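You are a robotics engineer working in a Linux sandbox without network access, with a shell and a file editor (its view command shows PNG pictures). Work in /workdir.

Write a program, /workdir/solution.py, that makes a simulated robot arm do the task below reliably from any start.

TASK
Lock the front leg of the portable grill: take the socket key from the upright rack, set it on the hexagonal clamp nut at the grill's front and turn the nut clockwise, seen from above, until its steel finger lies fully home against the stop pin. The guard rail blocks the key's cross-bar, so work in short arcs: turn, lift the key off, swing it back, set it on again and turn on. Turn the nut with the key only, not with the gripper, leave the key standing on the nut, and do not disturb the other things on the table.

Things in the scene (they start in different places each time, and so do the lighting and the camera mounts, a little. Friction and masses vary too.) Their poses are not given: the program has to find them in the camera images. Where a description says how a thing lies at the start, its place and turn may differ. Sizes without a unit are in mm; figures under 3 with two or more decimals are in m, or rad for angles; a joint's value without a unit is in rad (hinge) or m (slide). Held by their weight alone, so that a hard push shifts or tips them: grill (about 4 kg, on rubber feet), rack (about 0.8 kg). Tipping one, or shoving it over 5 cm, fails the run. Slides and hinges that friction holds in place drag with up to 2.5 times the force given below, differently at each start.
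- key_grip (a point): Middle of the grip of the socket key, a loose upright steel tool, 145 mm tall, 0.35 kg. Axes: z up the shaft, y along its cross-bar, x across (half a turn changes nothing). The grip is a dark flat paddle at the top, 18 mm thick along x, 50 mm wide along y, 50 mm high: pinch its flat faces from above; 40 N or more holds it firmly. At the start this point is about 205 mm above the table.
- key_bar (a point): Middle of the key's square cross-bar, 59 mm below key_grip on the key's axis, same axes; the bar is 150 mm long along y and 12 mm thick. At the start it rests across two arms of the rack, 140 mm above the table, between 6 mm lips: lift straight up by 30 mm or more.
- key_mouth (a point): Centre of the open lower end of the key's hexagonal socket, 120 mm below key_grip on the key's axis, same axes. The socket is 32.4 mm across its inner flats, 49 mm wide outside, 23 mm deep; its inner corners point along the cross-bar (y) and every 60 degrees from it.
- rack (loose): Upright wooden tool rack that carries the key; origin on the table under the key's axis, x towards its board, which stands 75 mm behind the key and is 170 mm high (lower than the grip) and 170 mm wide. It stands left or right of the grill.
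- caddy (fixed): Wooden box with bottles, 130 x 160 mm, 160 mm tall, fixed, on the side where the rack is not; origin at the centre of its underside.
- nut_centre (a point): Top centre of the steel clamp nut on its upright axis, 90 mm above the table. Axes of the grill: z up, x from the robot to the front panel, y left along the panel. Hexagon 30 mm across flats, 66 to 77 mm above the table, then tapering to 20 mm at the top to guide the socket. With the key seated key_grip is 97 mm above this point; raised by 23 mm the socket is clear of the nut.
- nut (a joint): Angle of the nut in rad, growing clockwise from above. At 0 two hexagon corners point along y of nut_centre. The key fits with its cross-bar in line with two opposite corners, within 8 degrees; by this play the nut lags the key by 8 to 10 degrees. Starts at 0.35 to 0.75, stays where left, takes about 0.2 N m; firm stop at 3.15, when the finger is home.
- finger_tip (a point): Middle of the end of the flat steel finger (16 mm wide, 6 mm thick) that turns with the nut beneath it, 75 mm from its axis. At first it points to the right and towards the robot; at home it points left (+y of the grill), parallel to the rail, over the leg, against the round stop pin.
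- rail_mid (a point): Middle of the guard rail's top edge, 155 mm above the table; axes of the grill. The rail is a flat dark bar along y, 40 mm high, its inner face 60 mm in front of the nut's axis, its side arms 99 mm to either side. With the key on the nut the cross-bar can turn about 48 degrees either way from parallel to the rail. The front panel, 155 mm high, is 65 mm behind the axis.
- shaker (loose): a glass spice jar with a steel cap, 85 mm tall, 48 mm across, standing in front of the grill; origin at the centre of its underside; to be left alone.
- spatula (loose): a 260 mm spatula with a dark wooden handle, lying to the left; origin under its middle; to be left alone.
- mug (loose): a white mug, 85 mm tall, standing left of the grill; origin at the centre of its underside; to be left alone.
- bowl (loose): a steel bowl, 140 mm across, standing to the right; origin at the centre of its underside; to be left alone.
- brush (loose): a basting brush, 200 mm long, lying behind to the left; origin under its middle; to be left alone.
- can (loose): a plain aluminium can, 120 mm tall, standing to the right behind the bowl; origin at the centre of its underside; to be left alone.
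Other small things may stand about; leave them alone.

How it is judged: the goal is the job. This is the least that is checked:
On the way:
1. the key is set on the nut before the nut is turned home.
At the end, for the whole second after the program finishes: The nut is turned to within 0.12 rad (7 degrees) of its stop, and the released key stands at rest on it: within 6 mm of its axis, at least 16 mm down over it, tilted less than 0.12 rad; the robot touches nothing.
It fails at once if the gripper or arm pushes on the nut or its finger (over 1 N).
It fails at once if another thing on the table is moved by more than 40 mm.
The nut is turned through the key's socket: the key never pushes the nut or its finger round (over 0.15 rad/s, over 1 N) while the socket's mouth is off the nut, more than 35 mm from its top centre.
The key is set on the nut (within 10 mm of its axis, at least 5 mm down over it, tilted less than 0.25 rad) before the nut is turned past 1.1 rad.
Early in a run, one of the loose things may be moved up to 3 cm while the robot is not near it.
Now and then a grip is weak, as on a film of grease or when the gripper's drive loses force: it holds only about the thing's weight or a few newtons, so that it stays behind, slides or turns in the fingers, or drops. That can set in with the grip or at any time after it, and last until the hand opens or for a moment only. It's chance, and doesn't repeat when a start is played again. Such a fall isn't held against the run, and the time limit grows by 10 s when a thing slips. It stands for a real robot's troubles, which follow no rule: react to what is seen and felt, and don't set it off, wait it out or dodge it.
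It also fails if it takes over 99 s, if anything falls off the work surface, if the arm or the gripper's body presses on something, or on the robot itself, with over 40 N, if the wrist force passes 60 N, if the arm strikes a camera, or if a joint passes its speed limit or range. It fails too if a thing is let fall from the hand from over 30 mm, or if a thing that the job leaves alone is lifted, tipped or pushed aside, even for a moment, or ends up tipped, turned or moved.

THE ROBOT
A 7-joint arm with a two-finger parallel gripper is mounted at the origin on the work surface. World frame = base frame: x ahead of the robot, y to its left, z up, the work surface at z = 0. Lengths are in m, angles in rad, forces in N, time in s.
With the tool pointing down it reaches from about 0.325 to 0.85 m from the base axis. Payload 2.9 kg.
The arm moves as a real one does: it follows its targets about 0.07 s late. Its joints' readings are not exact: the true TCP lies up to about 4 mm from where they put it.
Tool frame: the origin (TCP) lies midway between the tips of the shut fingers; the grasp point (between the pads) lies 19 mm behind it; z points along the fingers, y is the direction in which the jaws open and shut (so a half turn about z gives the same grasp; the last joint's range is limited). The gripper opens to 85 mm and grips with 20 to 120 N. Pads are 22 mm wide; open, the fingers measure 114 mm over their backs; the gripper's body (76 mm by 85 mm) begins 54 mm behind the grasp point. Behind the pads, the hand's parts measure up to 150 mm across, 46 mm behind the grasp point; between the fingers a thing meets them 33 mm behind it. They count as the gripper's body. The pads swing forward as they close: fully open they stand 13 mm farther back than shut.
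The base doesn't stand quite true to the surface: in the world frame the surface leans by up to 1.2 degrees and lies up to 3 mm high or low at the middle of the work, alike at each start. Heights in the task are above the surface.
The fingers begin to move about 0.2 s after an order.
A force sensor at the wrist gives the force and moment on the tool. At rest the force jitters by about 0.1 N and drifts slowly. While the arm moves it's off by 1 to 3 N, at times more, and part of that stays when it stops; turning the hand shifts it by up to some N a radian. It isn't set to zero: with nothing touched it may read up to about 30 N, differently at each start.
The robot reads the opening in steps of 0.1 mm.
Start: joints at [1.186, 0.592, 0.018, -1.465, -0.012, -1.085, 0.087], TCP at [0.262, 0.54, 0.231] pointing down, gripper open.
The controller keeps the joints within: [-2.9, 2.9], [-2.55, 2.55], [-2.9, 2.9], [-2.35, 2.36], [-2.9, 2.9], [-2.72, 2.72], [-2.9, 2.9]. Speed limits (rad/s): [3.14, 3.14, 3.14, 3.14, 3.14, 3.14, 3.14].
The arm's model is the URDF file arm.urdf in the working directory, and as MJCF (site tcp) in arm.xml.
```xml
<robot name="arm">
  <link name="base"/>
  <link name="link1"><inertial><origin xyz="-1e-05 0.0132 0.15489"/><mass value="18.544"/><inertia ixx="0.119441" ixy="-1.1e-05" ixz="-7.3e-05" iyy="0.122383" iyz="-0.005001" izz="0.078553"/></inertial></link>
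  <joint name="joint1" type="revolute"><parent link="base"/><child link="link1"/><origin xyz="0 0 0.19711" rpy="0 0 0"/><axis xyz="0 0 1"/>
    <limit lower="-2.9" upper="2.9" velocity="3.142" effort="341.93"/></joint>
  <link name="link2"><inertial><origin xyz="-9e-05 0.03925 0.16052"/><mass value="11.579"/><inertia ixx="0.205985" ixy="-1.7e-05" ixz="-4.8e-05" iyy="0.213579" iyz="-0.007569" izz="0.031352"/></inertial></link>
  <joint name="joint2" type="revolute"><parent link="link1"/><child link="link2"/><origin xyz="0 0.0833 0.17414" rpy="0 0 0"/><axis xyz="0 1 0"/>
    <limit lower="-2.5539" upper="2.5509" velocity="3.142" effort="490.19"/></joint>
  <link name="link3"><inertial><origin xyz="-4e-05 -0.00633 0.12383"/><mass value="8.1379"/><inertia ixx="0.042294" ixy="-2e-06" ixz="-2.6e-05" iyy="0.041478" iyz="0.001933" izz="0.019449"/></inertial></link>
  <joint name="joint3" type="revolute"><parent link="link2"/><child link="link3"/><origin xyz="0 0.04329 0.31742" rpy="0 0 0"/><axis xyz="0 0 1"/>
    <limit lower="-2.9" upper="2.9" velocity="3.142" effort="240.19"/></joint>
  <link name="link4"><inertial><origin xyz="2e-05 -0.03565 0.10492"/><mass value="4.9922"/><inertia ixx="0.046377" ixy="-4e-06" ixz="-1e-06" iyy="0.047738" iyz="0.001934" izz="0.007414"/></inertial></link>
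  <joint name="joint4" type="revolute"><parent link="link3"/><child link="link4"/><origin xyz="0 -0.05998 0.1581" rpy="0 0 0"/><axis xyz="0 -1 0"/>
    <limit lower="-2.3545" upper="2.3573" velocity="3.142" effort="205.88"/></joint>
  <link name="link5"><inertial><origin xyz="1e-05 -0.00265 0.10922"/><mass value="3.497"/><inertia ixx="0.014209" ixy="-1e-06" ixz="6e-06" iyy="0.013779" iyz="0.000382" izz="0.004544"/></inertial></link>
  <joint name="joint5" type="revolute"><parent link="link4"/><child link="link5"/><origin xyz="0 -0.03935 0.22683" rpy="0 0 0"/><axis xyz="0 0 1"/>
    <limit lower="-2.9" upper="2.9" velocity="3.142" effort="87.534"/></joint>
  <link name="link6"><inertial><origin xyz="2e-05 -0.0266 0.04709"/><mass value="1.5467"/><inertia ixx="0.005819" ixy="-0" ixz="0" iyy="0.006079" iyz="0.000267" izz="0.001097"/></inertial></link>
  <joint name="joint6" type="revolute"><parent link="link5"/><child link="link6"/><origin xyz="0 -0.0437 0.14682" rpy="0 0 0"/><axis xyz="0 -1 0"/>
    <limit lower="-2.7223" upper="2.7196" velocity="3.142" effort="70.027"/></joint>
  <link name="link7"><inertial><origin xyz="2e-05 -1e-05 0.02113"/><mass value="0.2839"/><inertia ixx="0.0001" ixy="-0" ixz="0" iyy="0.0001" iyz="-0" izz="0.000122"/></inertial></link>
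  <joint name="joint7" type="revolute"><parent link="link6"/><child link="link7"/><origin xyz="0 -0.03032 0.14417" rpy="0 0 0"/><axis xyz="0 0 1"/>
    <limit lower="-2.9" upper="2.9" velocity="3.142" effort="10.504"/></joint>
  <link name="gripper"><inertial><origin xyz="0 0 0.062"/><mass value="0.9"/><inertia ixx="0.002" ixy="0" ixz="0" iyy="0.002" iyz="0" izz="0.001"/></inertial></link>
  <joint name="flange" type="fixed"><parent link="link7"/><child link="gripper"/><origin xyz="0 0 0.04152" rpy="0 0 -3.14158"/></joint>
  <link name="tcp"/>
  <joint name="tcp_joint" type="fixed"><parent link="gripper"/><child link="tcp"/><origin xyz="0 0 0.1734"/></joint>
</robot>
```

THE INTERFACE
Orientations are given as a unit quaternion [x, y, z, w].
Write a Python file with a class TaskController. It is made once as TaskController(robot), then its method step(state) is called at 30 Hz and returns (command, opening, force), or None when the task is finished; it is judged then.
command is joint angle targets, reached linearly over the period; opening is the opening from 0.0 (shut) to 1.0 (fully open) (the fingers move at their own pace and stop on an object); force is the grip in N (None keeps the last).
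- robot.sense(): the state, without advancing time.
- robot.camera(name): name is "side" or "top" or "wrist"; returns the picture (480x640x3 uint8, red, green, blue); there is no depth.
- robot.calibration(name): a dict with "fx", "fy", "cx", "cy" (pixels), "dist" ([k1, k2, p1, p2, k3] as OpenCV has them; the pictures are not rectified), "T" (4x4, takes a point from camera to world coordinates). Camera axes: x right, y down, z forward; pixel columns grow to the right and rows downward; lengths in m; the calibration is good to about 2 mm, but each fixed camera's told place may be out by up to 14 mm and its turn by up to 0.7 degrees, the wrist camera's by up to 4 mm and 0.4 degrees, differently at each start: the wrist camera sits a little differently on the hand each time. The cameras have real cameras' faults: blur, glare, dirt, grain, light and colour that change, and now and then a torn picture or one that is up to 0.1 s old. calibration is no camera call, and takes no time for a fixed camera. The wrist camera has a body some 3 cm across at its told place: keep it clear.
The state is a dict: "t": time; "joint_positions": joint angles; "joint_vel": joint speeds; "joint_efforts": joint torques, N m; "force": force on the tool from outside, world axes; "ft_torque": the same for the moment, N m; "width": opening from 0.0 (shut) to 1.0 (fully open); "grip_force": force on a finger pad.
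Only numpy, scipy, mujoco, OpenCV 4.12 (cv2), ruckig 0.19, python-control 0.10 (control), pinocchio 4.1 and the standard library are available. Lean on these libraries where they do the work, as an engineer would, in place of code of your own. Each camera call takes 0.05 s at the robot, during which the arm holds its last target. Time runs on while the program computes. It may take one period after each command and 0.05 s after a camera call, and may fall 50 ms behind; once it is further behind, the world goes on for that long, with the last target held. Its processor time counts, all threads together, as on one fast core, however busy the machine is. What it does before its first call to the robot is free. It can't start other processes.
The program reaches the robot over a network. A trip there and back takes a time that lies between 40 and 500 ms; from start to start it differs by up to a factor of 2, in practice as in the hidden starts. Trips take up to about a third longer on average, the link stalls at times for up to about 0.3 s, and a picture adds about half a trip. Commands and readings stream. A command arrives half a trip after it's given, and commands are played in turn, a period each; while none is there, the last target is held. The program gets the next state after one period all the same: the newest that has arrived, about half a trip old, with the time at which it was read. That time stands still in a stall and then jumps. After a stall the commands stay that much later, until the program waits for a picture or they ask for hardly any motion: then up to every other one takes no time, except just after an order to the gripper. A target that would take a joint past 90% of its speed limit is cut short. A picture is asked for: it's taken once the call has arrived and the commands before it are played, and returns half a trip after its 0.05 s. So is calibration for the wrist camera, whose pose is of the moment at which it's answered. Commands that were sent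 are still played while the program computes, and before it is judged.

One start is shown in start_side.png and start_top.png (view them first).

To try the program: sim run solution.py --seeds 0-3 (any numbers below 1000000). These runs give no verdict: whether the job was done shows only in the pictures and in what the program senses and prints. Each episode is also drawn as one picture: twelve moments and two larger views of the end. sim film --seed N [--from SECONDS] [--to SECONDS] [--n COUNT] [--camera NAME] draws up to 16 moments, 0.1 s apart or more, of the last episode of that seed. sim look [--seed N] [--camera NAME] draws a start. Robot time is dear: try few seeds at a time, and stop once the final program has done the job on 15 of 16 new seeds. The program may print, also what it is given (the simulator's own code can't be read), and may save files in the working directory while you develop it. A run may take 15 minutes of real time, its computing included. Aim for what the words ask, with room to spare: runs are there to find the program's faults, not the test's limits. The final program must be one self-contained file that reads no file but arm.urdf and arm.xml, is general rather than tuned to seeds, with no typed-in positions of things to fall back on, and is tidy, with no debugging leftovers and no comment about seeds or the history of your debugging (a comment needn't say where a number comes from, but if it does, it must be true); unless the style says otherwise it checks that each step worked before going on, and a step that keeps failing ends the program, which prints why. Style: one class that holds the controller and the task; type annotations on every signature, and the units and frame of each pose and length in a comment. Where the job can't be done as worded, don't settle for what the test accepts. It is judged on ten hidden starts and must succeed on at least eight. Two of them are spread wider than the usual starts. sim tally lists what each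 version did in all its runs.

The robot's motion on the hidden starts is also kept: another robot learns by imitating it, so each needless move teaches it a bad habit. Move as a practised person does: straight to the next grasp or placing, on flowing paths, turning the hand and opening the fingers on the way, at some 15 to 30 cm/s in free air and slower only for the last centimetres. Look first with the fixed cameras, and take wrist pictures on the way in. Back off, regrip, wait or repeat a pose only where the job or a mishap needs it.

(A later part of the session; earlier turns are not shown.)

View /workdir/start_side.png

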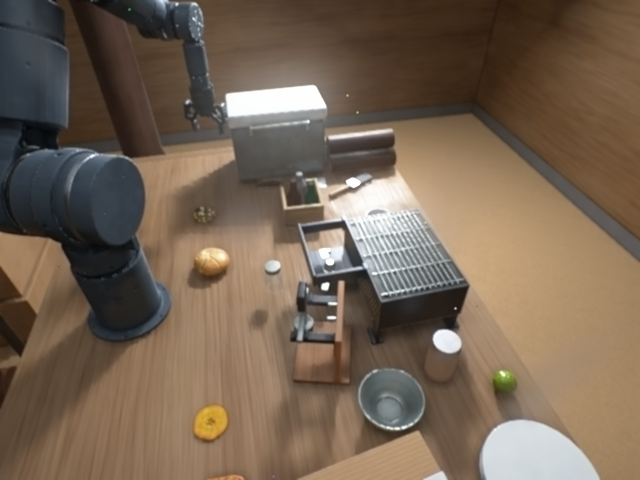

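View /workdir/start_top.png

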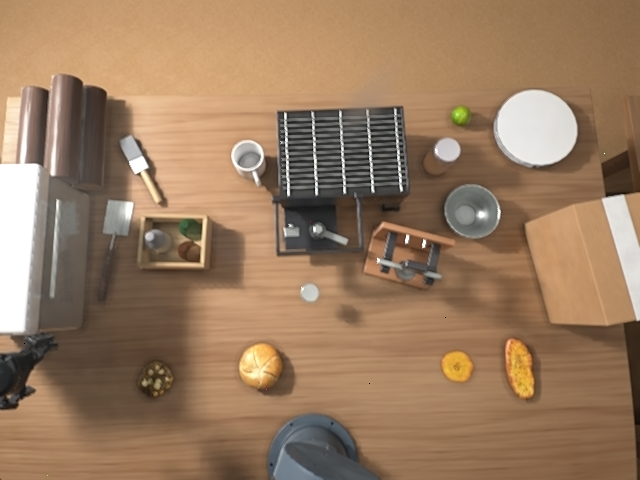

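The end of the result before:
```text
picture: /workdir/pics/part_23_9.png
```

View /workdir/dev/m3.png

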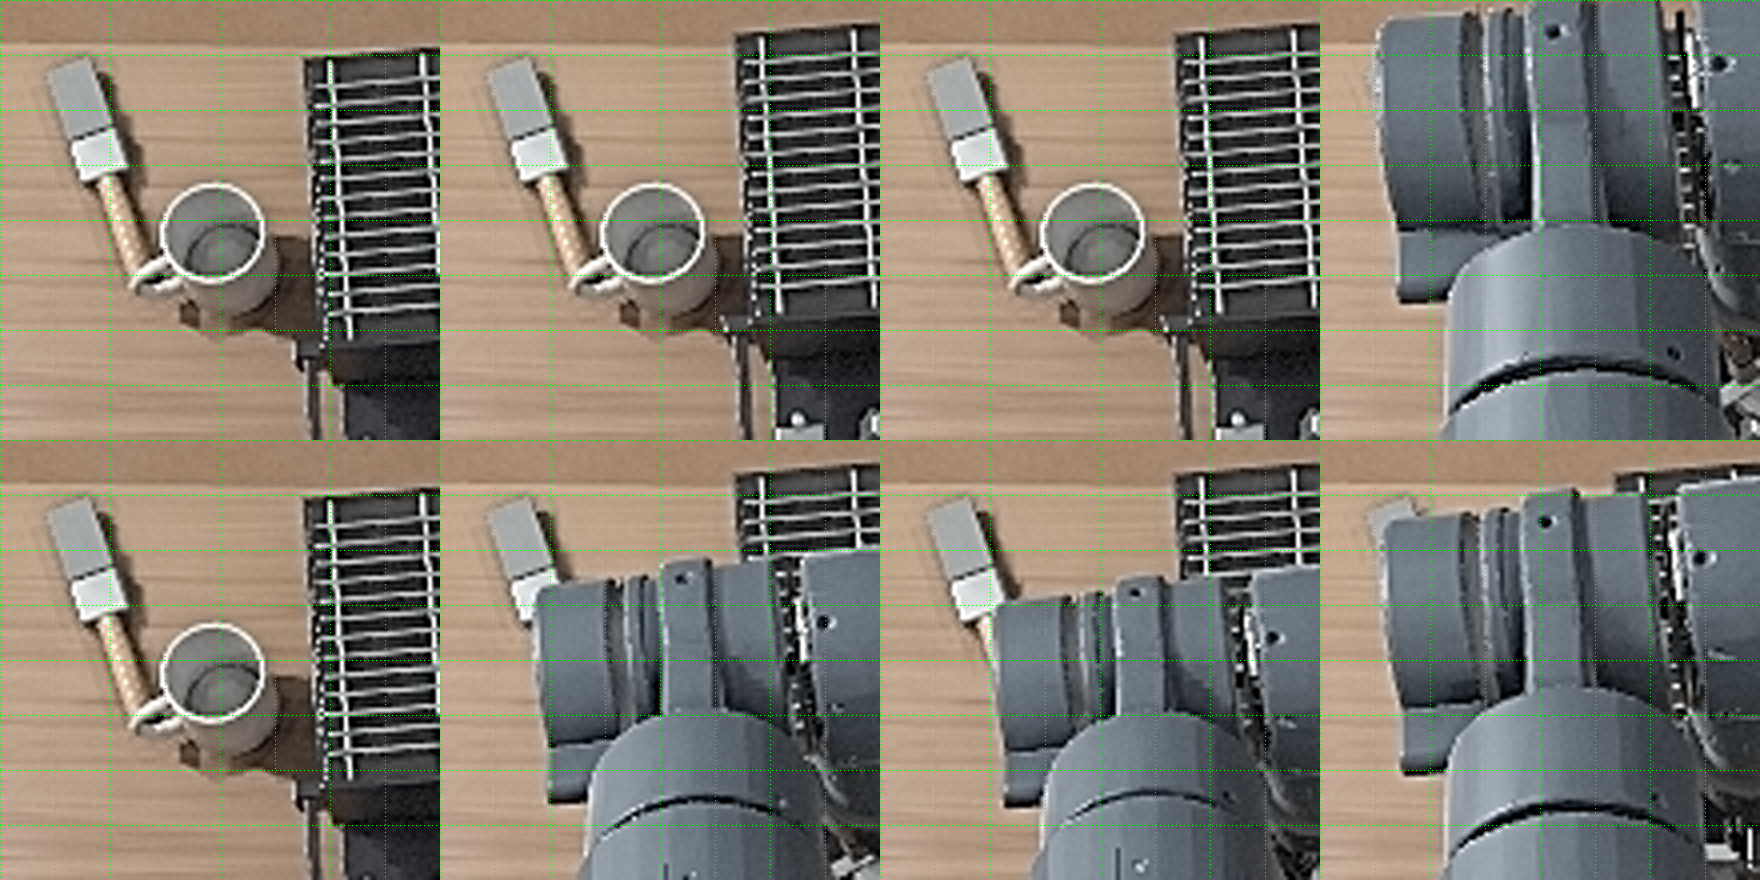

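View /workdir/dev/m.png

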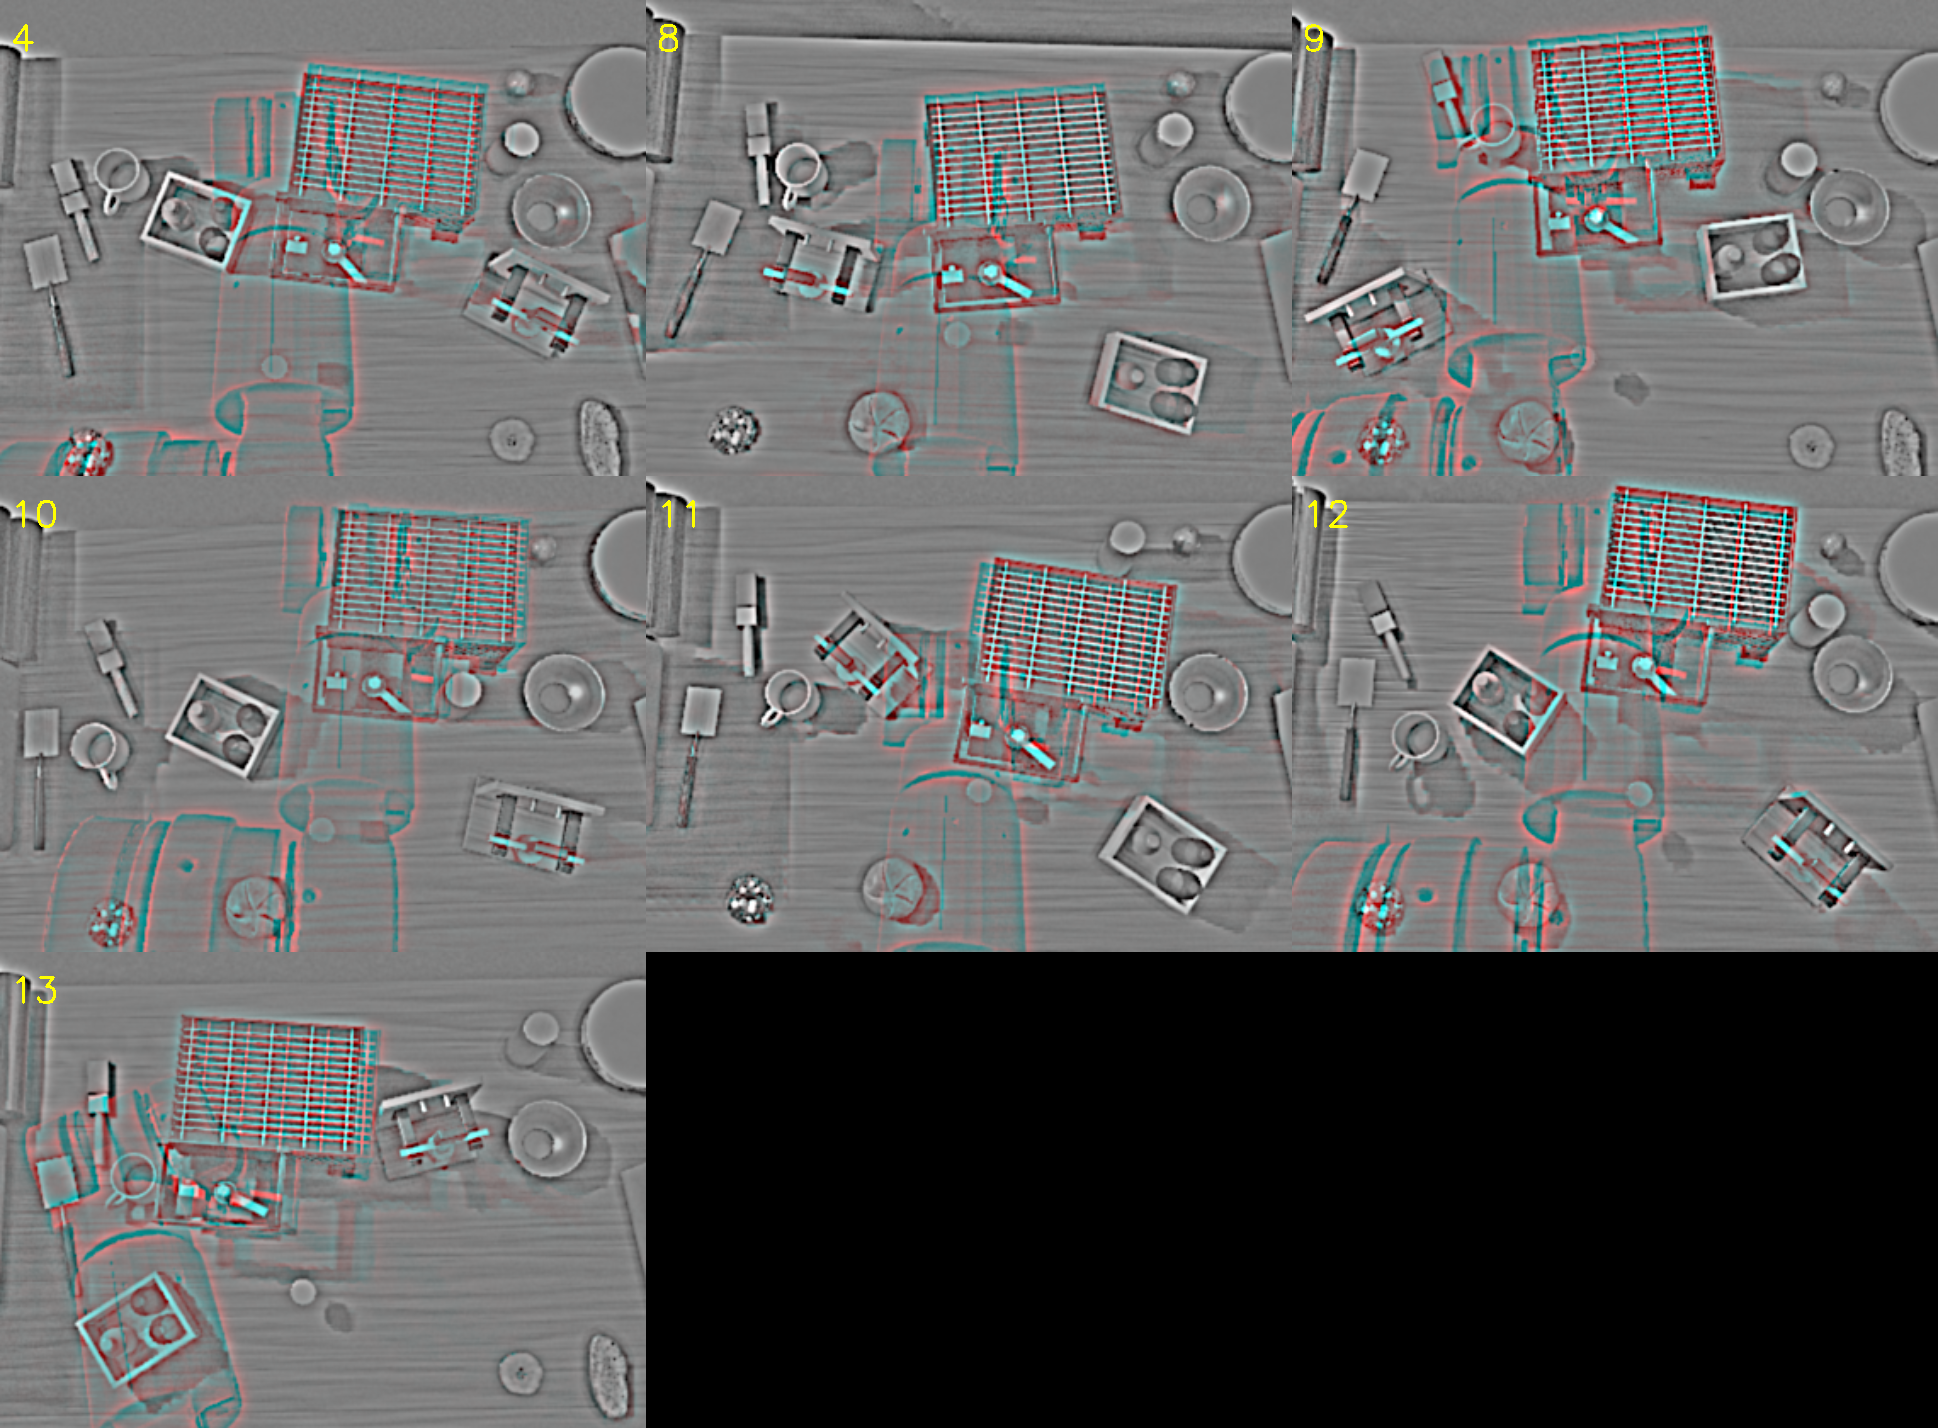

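```bash
cd /workdir; python - <<'E'
import pickle,cv2,numpy as np
np.set_printoptions(precision=1,suppress=True)
rows=[]
for s in [4,8,9,10,11,12,13]:
    L=pickle.load(open(f'dev/log/{s}.pkl','rb'))
    g=np.array([np.r_[f[2][:3,3]*1e3,np.degrees(np.arctan2(f[2][1,0],f[2][0,0]))] for f in L['fits'] if f[1]=='grill'])
    print(s,[ (x-g[0]).round(1).tolist() for x in g[1:]])
    if s in (9,10,13): 
        w=[p[1] for p in L['pics'] if p[0]=='wrist']; rows.append(np.hstack([w[2],w[3],w[-1]]))
cv2.imwrite('dev/m.png',np.vstack(rows)[...,::-1])
E
```

View /workdir/dev/m.png

```text
4 [[1.3, 0.3, 0.3, 0.1], [1.4, 0.5, 0.4, 0.1], [-0.5, 0.7, -0.7, 0.1]]
8 [[-0.6, -0.6, 2.2, 0.1], [-0.6, -0.6, 2.2, 0.1], [-1.2, 0.0, 1.5, 0.2]]
9 [[1.5, -0.7, -0.7, 0.2], [1.3, -0.4, -0.5, 0.2], [-2.5, -0.5, -4.0, 0.2]]
10 [[0.5, 0.8, -0.6, 0.0], [0.6, 0.9, -0.6, 0.0], [-1.4, 1.1, -4.4, -0.0]]
11 [[2.1, 0.2, 1.0, 0.1], [2.1, -1.0, 1.2, 0.2], [0.3, 0.3, -0.6, 0.2]]
12 [[0.6, 0.3, -0.2, 0.2], [0.7, 0.4, -0.1, 0.3], [-1.0, -0.0, -3.1, 0.3]]
13 [[-0.0, 0.5, -0.5, 0.2], [-0.1, 0.3, -0.5, 0.1], [-1.1, -0.4, -2.8, 0.1]]
```

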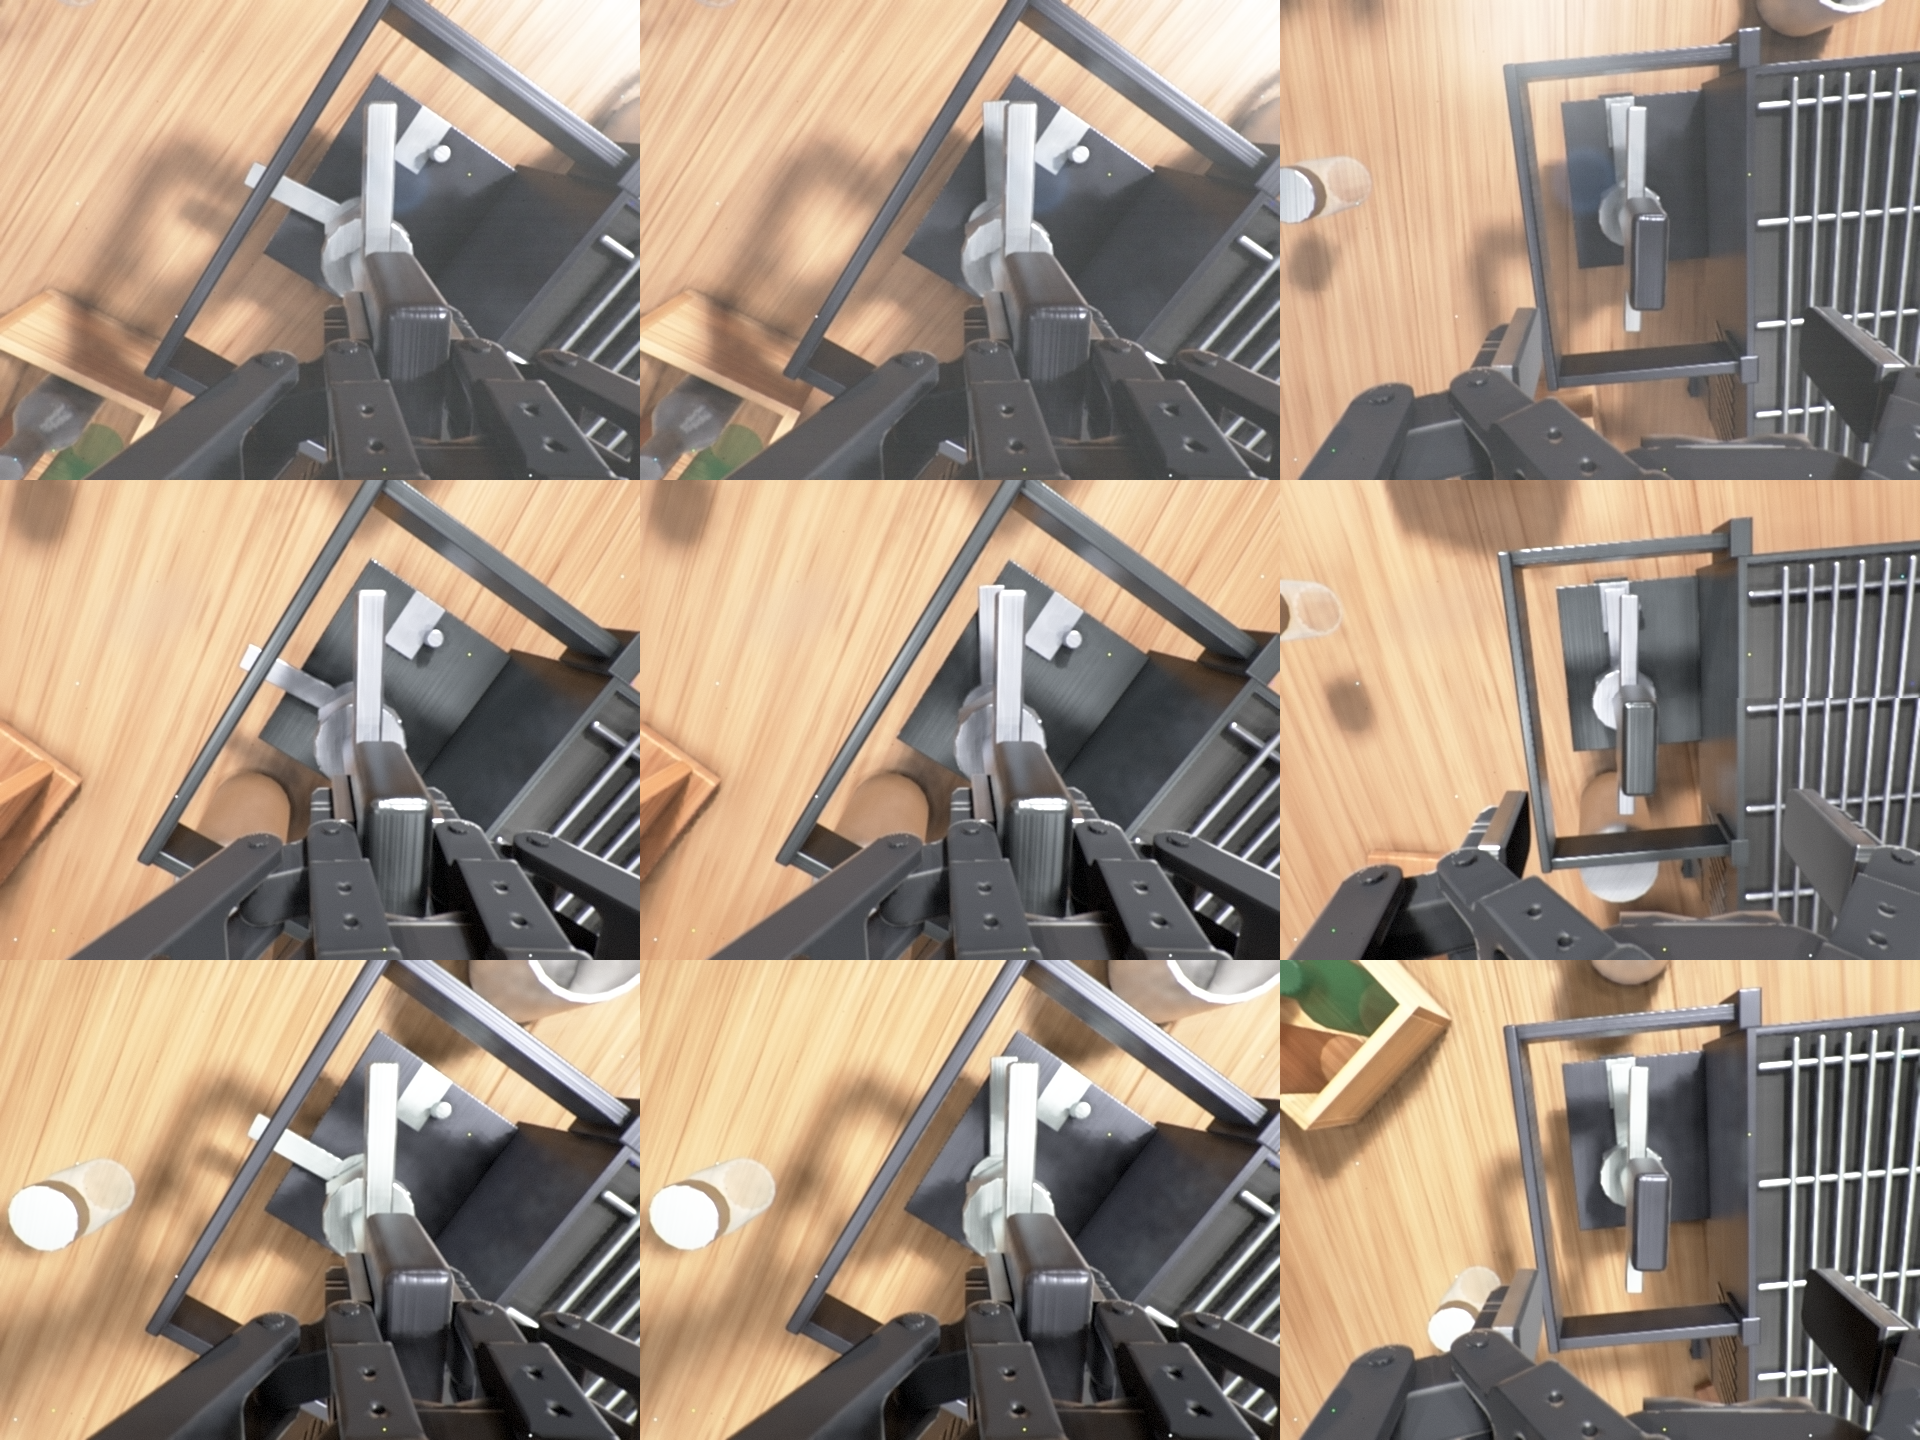

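```bash
cd /workdir; cat > dev/idle.py <<'E'
class TaskController:
    def __init__(s,r): s.q=None
    def step(s,st):
        if s.q is None: s.q=st['joint_positions']
        return None if st['t']>6 else (s.q,1.0,None)
E
sim run dev/idle.py --seeds 10; sim tally | tail -3
```

```text
seed 10: ran (7.52 s)
  peaks (forces smoothed over 0.04 s; joint_speed as a share of its limit): {'wrist_N': 1.22, 'joint_speed': 0.02}
seed 10 drawn, picture: /workdir/pics/film_30_10.png
1 run
version 17, dev/dbg.py: 1 runs, on seeds 31; peak wrist force 62 N, highest fall 0 mm, largest shift of a thing to be left alone 0 mm
version 18, dev/idle.py: 1 runs, on seeds 10; peak wrist force 1 N, highest fall 0 mm, largest shift of a thing to be left alone 0 mm
The program as it stands hasn't run.
```

```bash
cd /workdir; for s in 13 9 11 12 8; do (cat dev/idle.py; echo "V=$s") > dev/idle2.py; sim run dev/idle2.py --seeds $s >/dev/null; l=$(sim tally | tail -2 | head -1); echo $l; echo $l | grep -q "alone 0 mm" || break; done
```

```text
version 19, dev/idle2.py: 1 runs, on seeds 13; peak wrist force 1 N, highest fall 0 mm, largest shift of a thing to be left alone 0 mm
version 20, dev/idle2.py: 1 runs, on seeds 9; peak wrist force 1 N, highest fall 0 mm, largest shift of a thing to be left alone 0 mm
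version 21, dev/idle2.py: 1 runs, on seeds 11; peak wrist force 1 N, highest fall 0 mm, largest shift of a thing to be left alone 0 mm
version 22, dev/idle2.py: 1 runs, on seeds 12; peak wrist force 1 N, highest fall 0 mm, largest shift of a thing to be left alone 0 mm
version 23, dev/idle2.py: 1 runs, on seeds 8; peak wrist force 1 N, highest fall 0 mm, largest shift of a thing to be left alone 0 mm
```

```bash
cd /workdir; python - <<'E'
import cv2,numpy as np
S=[4,8,9,10,11,12,13]
def hp(a):
    a=np.log(a.astype(np.float32)+10); return cv2.GaussianBlur(a,(0,0),.7)-cv2.GaussianBlur(a,(0,0),3)
for name,i0 in (('m',6),('m2',16)):
    out=[]
    for i,s in enumerate(S):
        c=cv2.imread(f'pics/part_{i0+i}_{s}.png'); im=cv2.cvtColor(c,cv2.COLOR_BGR2GRAY)
        a=hp(im[:450,:600]); b=hp(im[450:,600:]); v=c[450:,600:].copy()
        for y in range(14,430,6):
            for x in range(14,580,6):
                t=a[y-8:y+8,x-8:x+8]
                if t.std()<0.04: continue
                r=cv2.matchTemplate(b[y-13:y+13,x-13:x+13],t,cv2.TM_CCOEFF_NORMED); _,m,_,p=cv2.minMaxLoc(r)
                if m>0.8 and m>r[5,5]+0.12: cv2.circle(v,(x,y),2,(0,0,255),-1)
        cv2.putText(v,str(s),(10,50),0,1.2,(0,255,255),2); out.append(v)
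    out.append(out[0]*0);out.append(out[0]*0)
    cv2.imwrite(f'dev/{name}.png',np.vstack([np.hstack(out[i:i+3]) for i in (0,3,6)]))
E
```

View /workdir/dev/m.png

View /workdir/dev/m2.png

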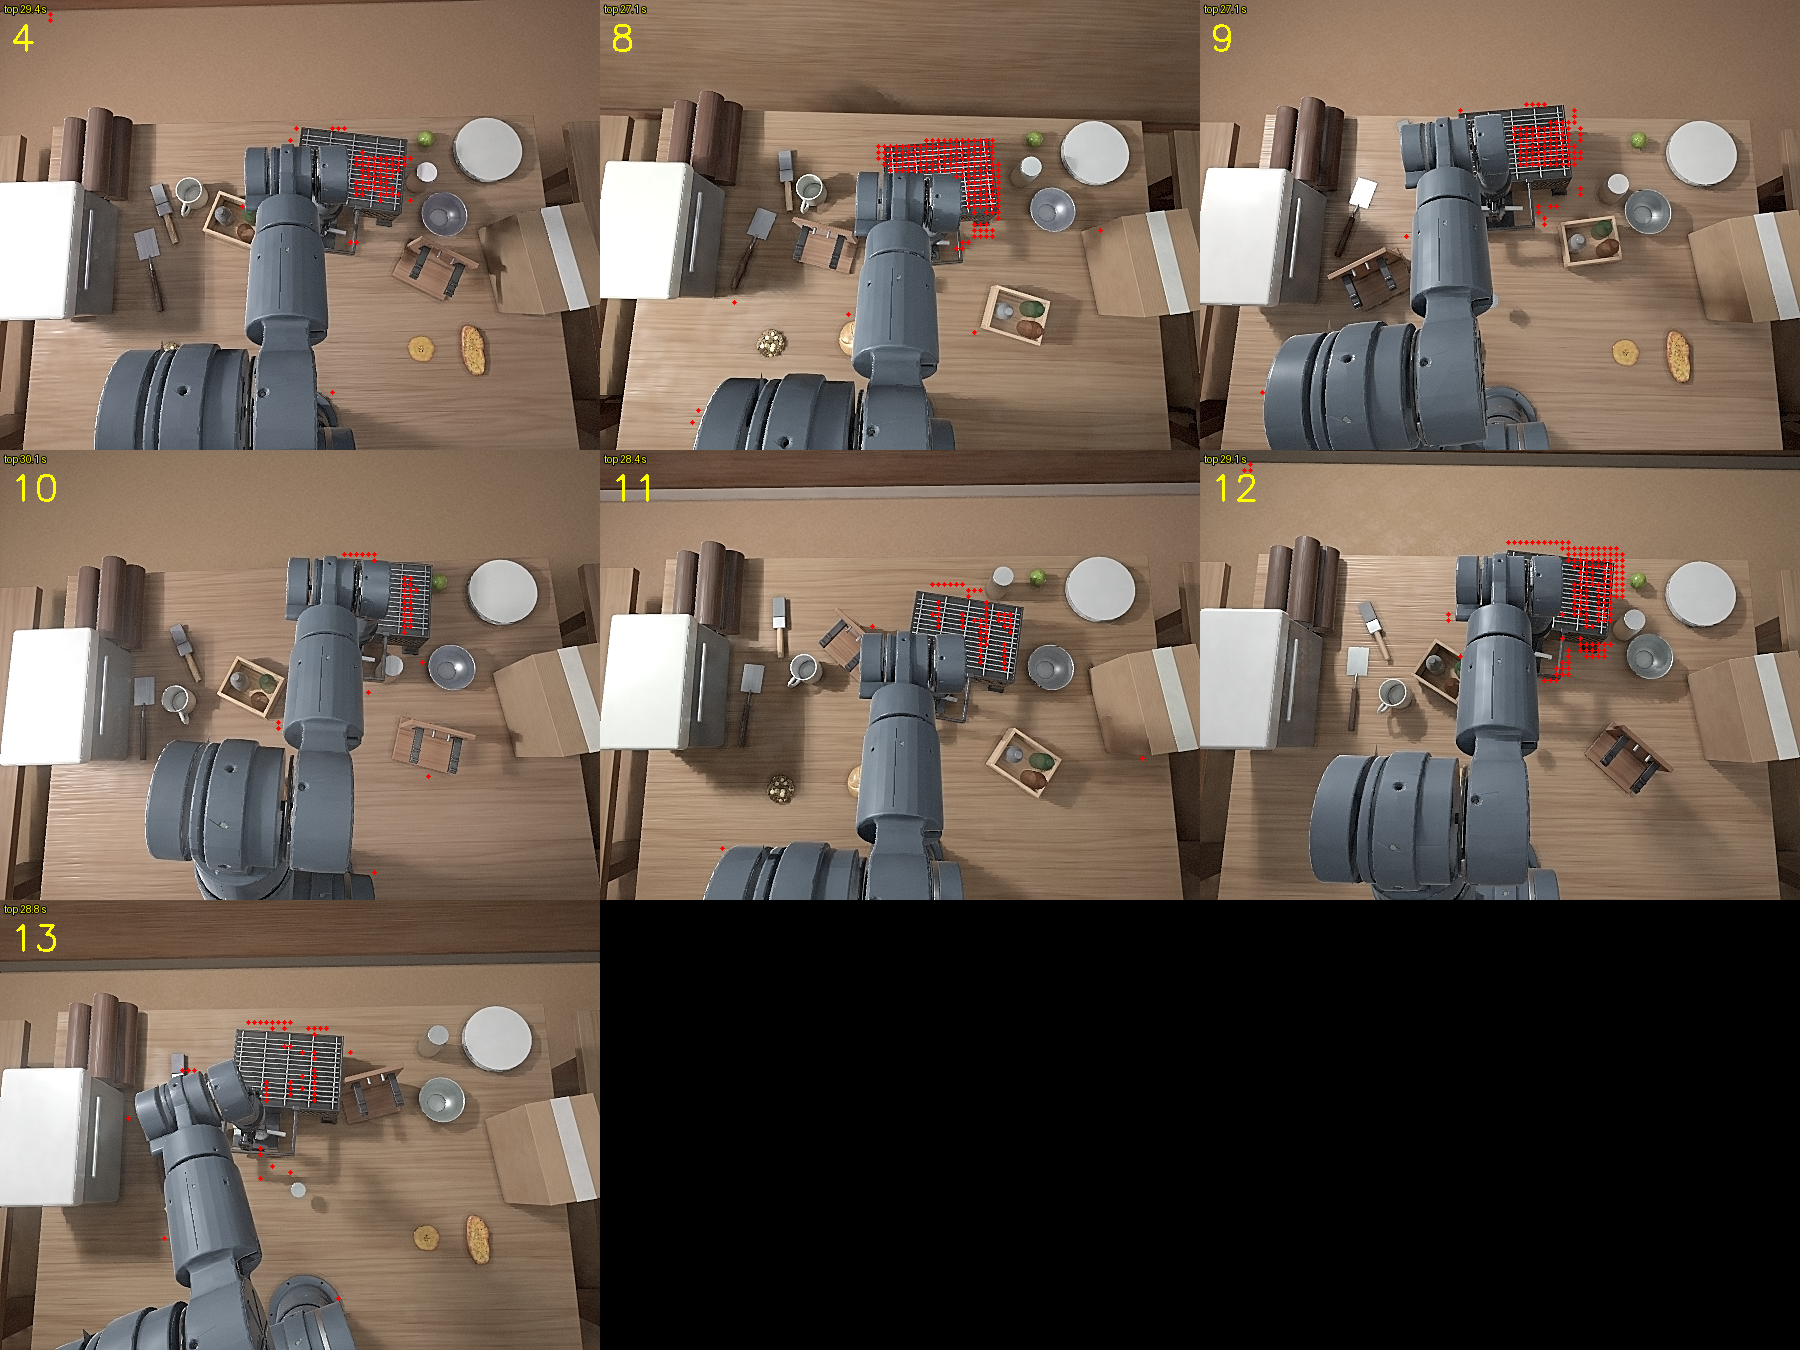

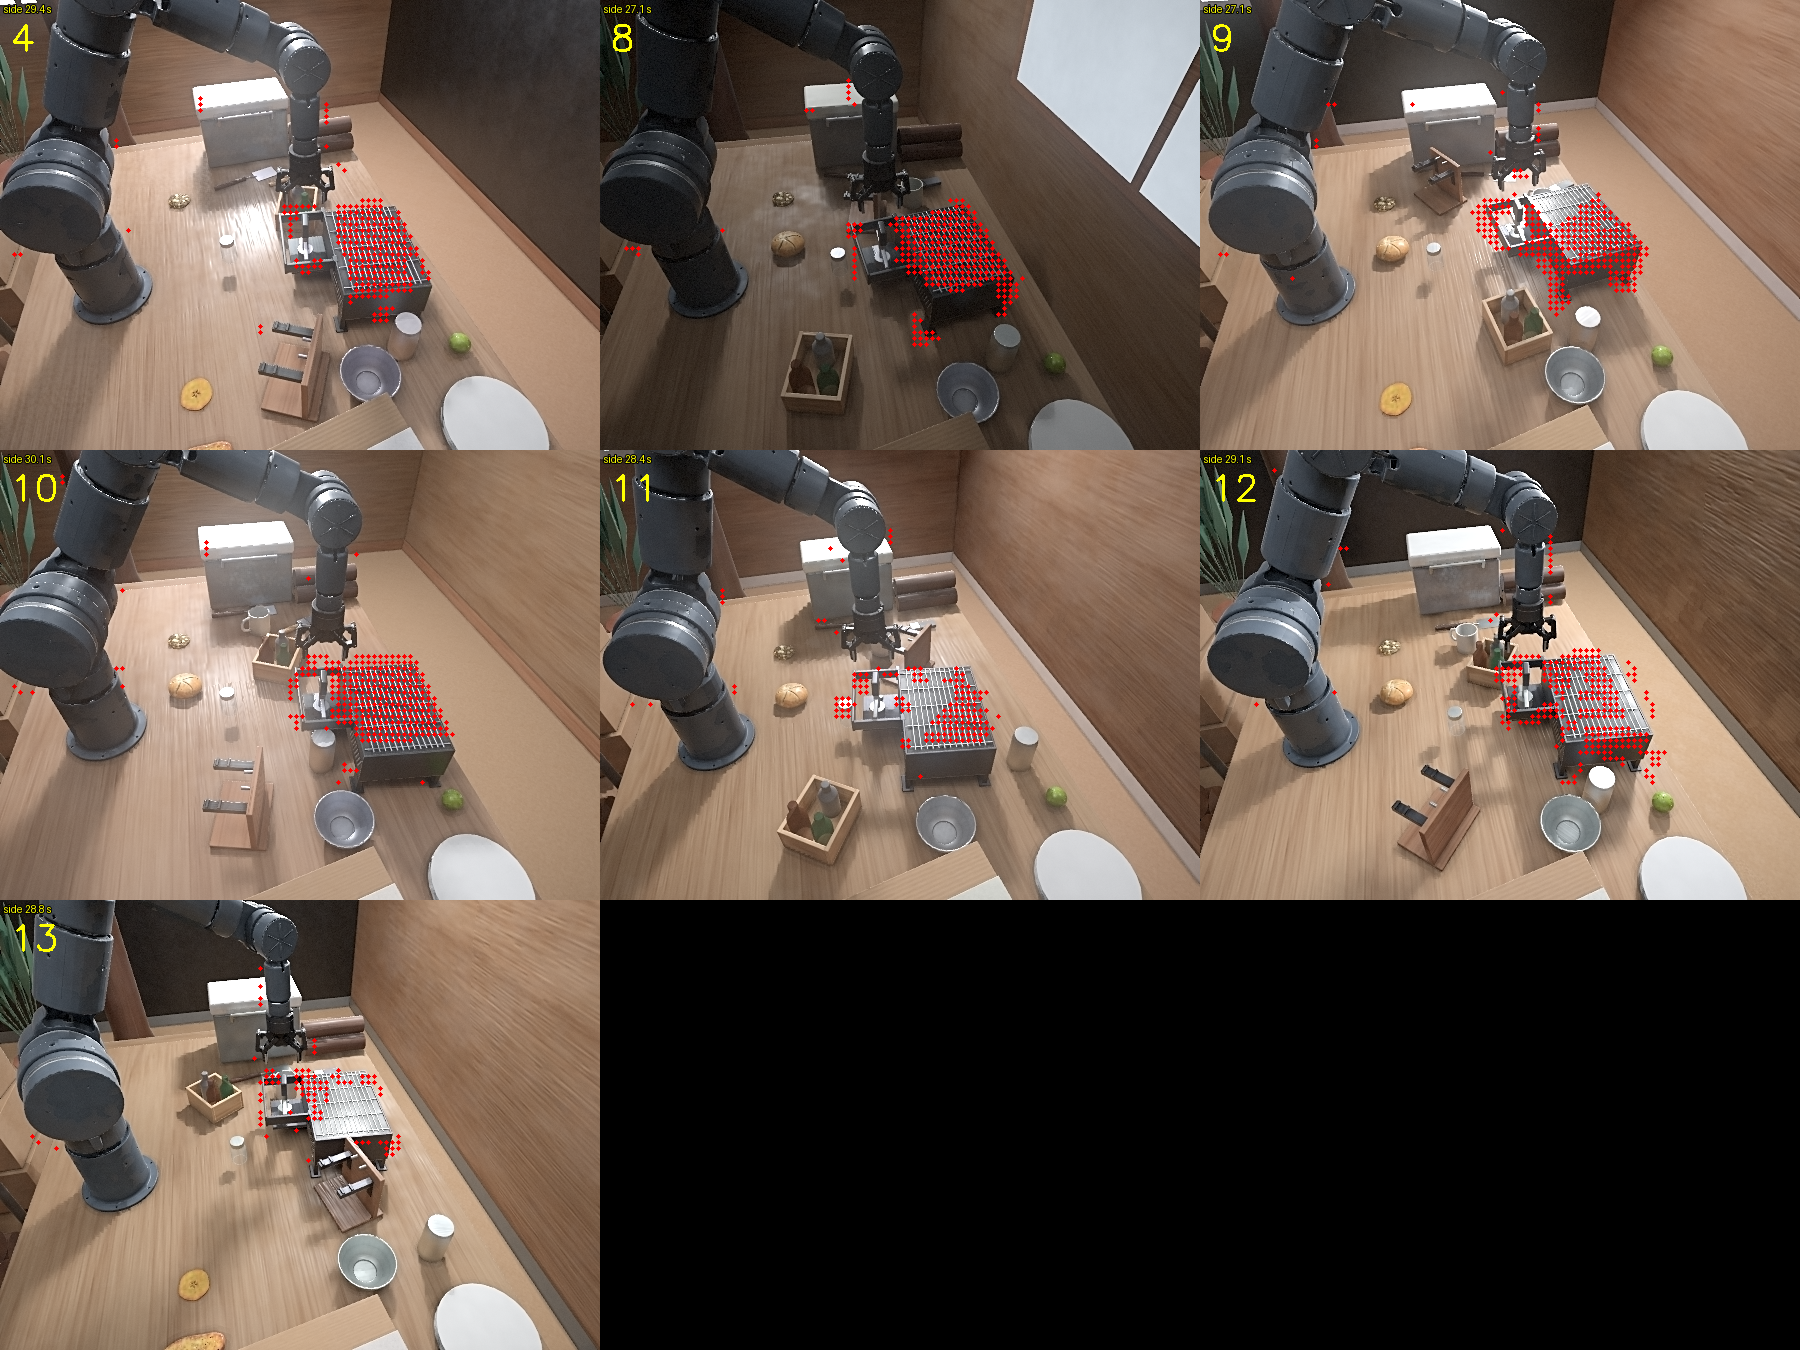

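```bash
cd /workdir; python - <<'E'
import pickle,cv2,numpy as np
L=pickle.load(open('dev/log/11.pkl','rb'))
w=[p[1] for p in L['pics'] if p[0]=='wrist']; print(len(w))
im=np.vstack([np.hstack([w[1],w[2]]),np.hstack([w[3],w[4]])])
cv2.imwrite('dev/m.png',im[...,::-1])
E
cat dev/common.py; sed -n 1,40p dev/ttop.py; ls dev/top | head -5
```

View /workdir/dev/m.png

```text
5
import numpy as np, cv2, mujoco, pickle, glob
np.set_printoptions(precision=4,suppress=True,linewidth=160)
m=mujoco.MjModel.from_xml_path('/workdir/arm.xml'); dd=mujoco.MjData(m)
def fk(q):
    dd.qpos[:]=q; mujoco.mj_kinematics(m,dd); T=np.eye(4); T[:3,:3]=dd.site_xmat[0].reshape(3,3); T[:3,3]=dd.site_xpos[0]; return T
def K(c): return np.array([[c['fx'],0,c['cx']],[0,c['fy'],c['cy']],[0,0,1]])
def proj(c,P):
    Ti=np.linalg.inv(c['T']); P=np.asarray(P,float).reshape(-1,3)@Ti[:3,:3].T+Ti[:3,3]
    return cv2.projectPoints(P,np.zeros(3),np.zeros(3),K(c),c['dist'])[0].reshape(-1,2)
def back(c,uv,z):
    n=cv2.undistortPoints(np.array(uv,float).reshape(-1,1,2),K(c),c['dist']).reshape(-1,2)
    d=np.c_[n,np.ones(len(n))]@c['T'][:3,:3].T
    return c['T'][:3,3]+d*((z-c['T'][2,3])/d[:,2])[:,None]
def ortho(img,c,z,x0,x1,y0,y1,res):
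    xs=np.arange(x1,x0,-res); ys=np.arange(y1,y0,-res)
    X,Y=np.meshgrid(xs,ys,indexing='ij'); uv=proj(c,np.c_[X.ravel(),Y.ravel(),np.full(X.size,z)]).reshape(*X.shape,2).astype(np.float32)
    return cv2.remap(img,uv[...,0],uv[...,1],cv2.INTER_CUBIC)
def save(n,i): cv2.imwrite('/workdir/dev/'+n,i[...,::-1] if i.ndim==3 else i)
import sys,os,time; os.chdir('/workdir'); sys.path[:0]=['/workdir','/workdir/dev']
from common import *
from solution import *
cv2.setNumThreads(1)
c=TaskController(None); cal=pickle.load(open(sorted(glob.glob('dev/p0_*'))[0],'rb'))['top'][1]; cal['T'][2,3]=1.26
o=[]
for s in range(40):
    im=cv2.imread(f'dev/top/{s}.png')[...,::-1].copy(); t=time.process_time(); v=c._view(im,cal); line=f'{s}'
    for n,tu in (('grill',.35),('rack',.85)):
        f=c._scan(v,c.shapes[n],tu); p=f[0][1]; sec=[a for a,b in f if np.linalg.norm(b[:2,3]-p[:2,3])>.04]+[0]
        line+=f' {n} {f[0][0]:.2f} {sec[0]:.2f} ({p[0,3]:.2f},{p[1,3]:.2f},{np.degrees(np.arctan2(p[1,0],p[0,0])):.0f})'
        for u in c._project(v,p,c._visible(v,c.shapes[n],p)['points']): cv2.circle(im,tuple(np.round(u).astype(int)),1,(0,255,0),-1)
    print(line,f'{time.process_time()-t:.2f}'); o.append(im[40:400,60:540])
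save('m.png',cv2.resize(np.vstack([np.hstack(o[i:i+7]+[o[0]*0]*(7-len(o[i:i+7]))) for i in range(0,40,7)]),None,fx=.6,fy=.6,interpolation=cv2.INTER_AREA))
0.png
1.png
10.png
11.png
12.png
```

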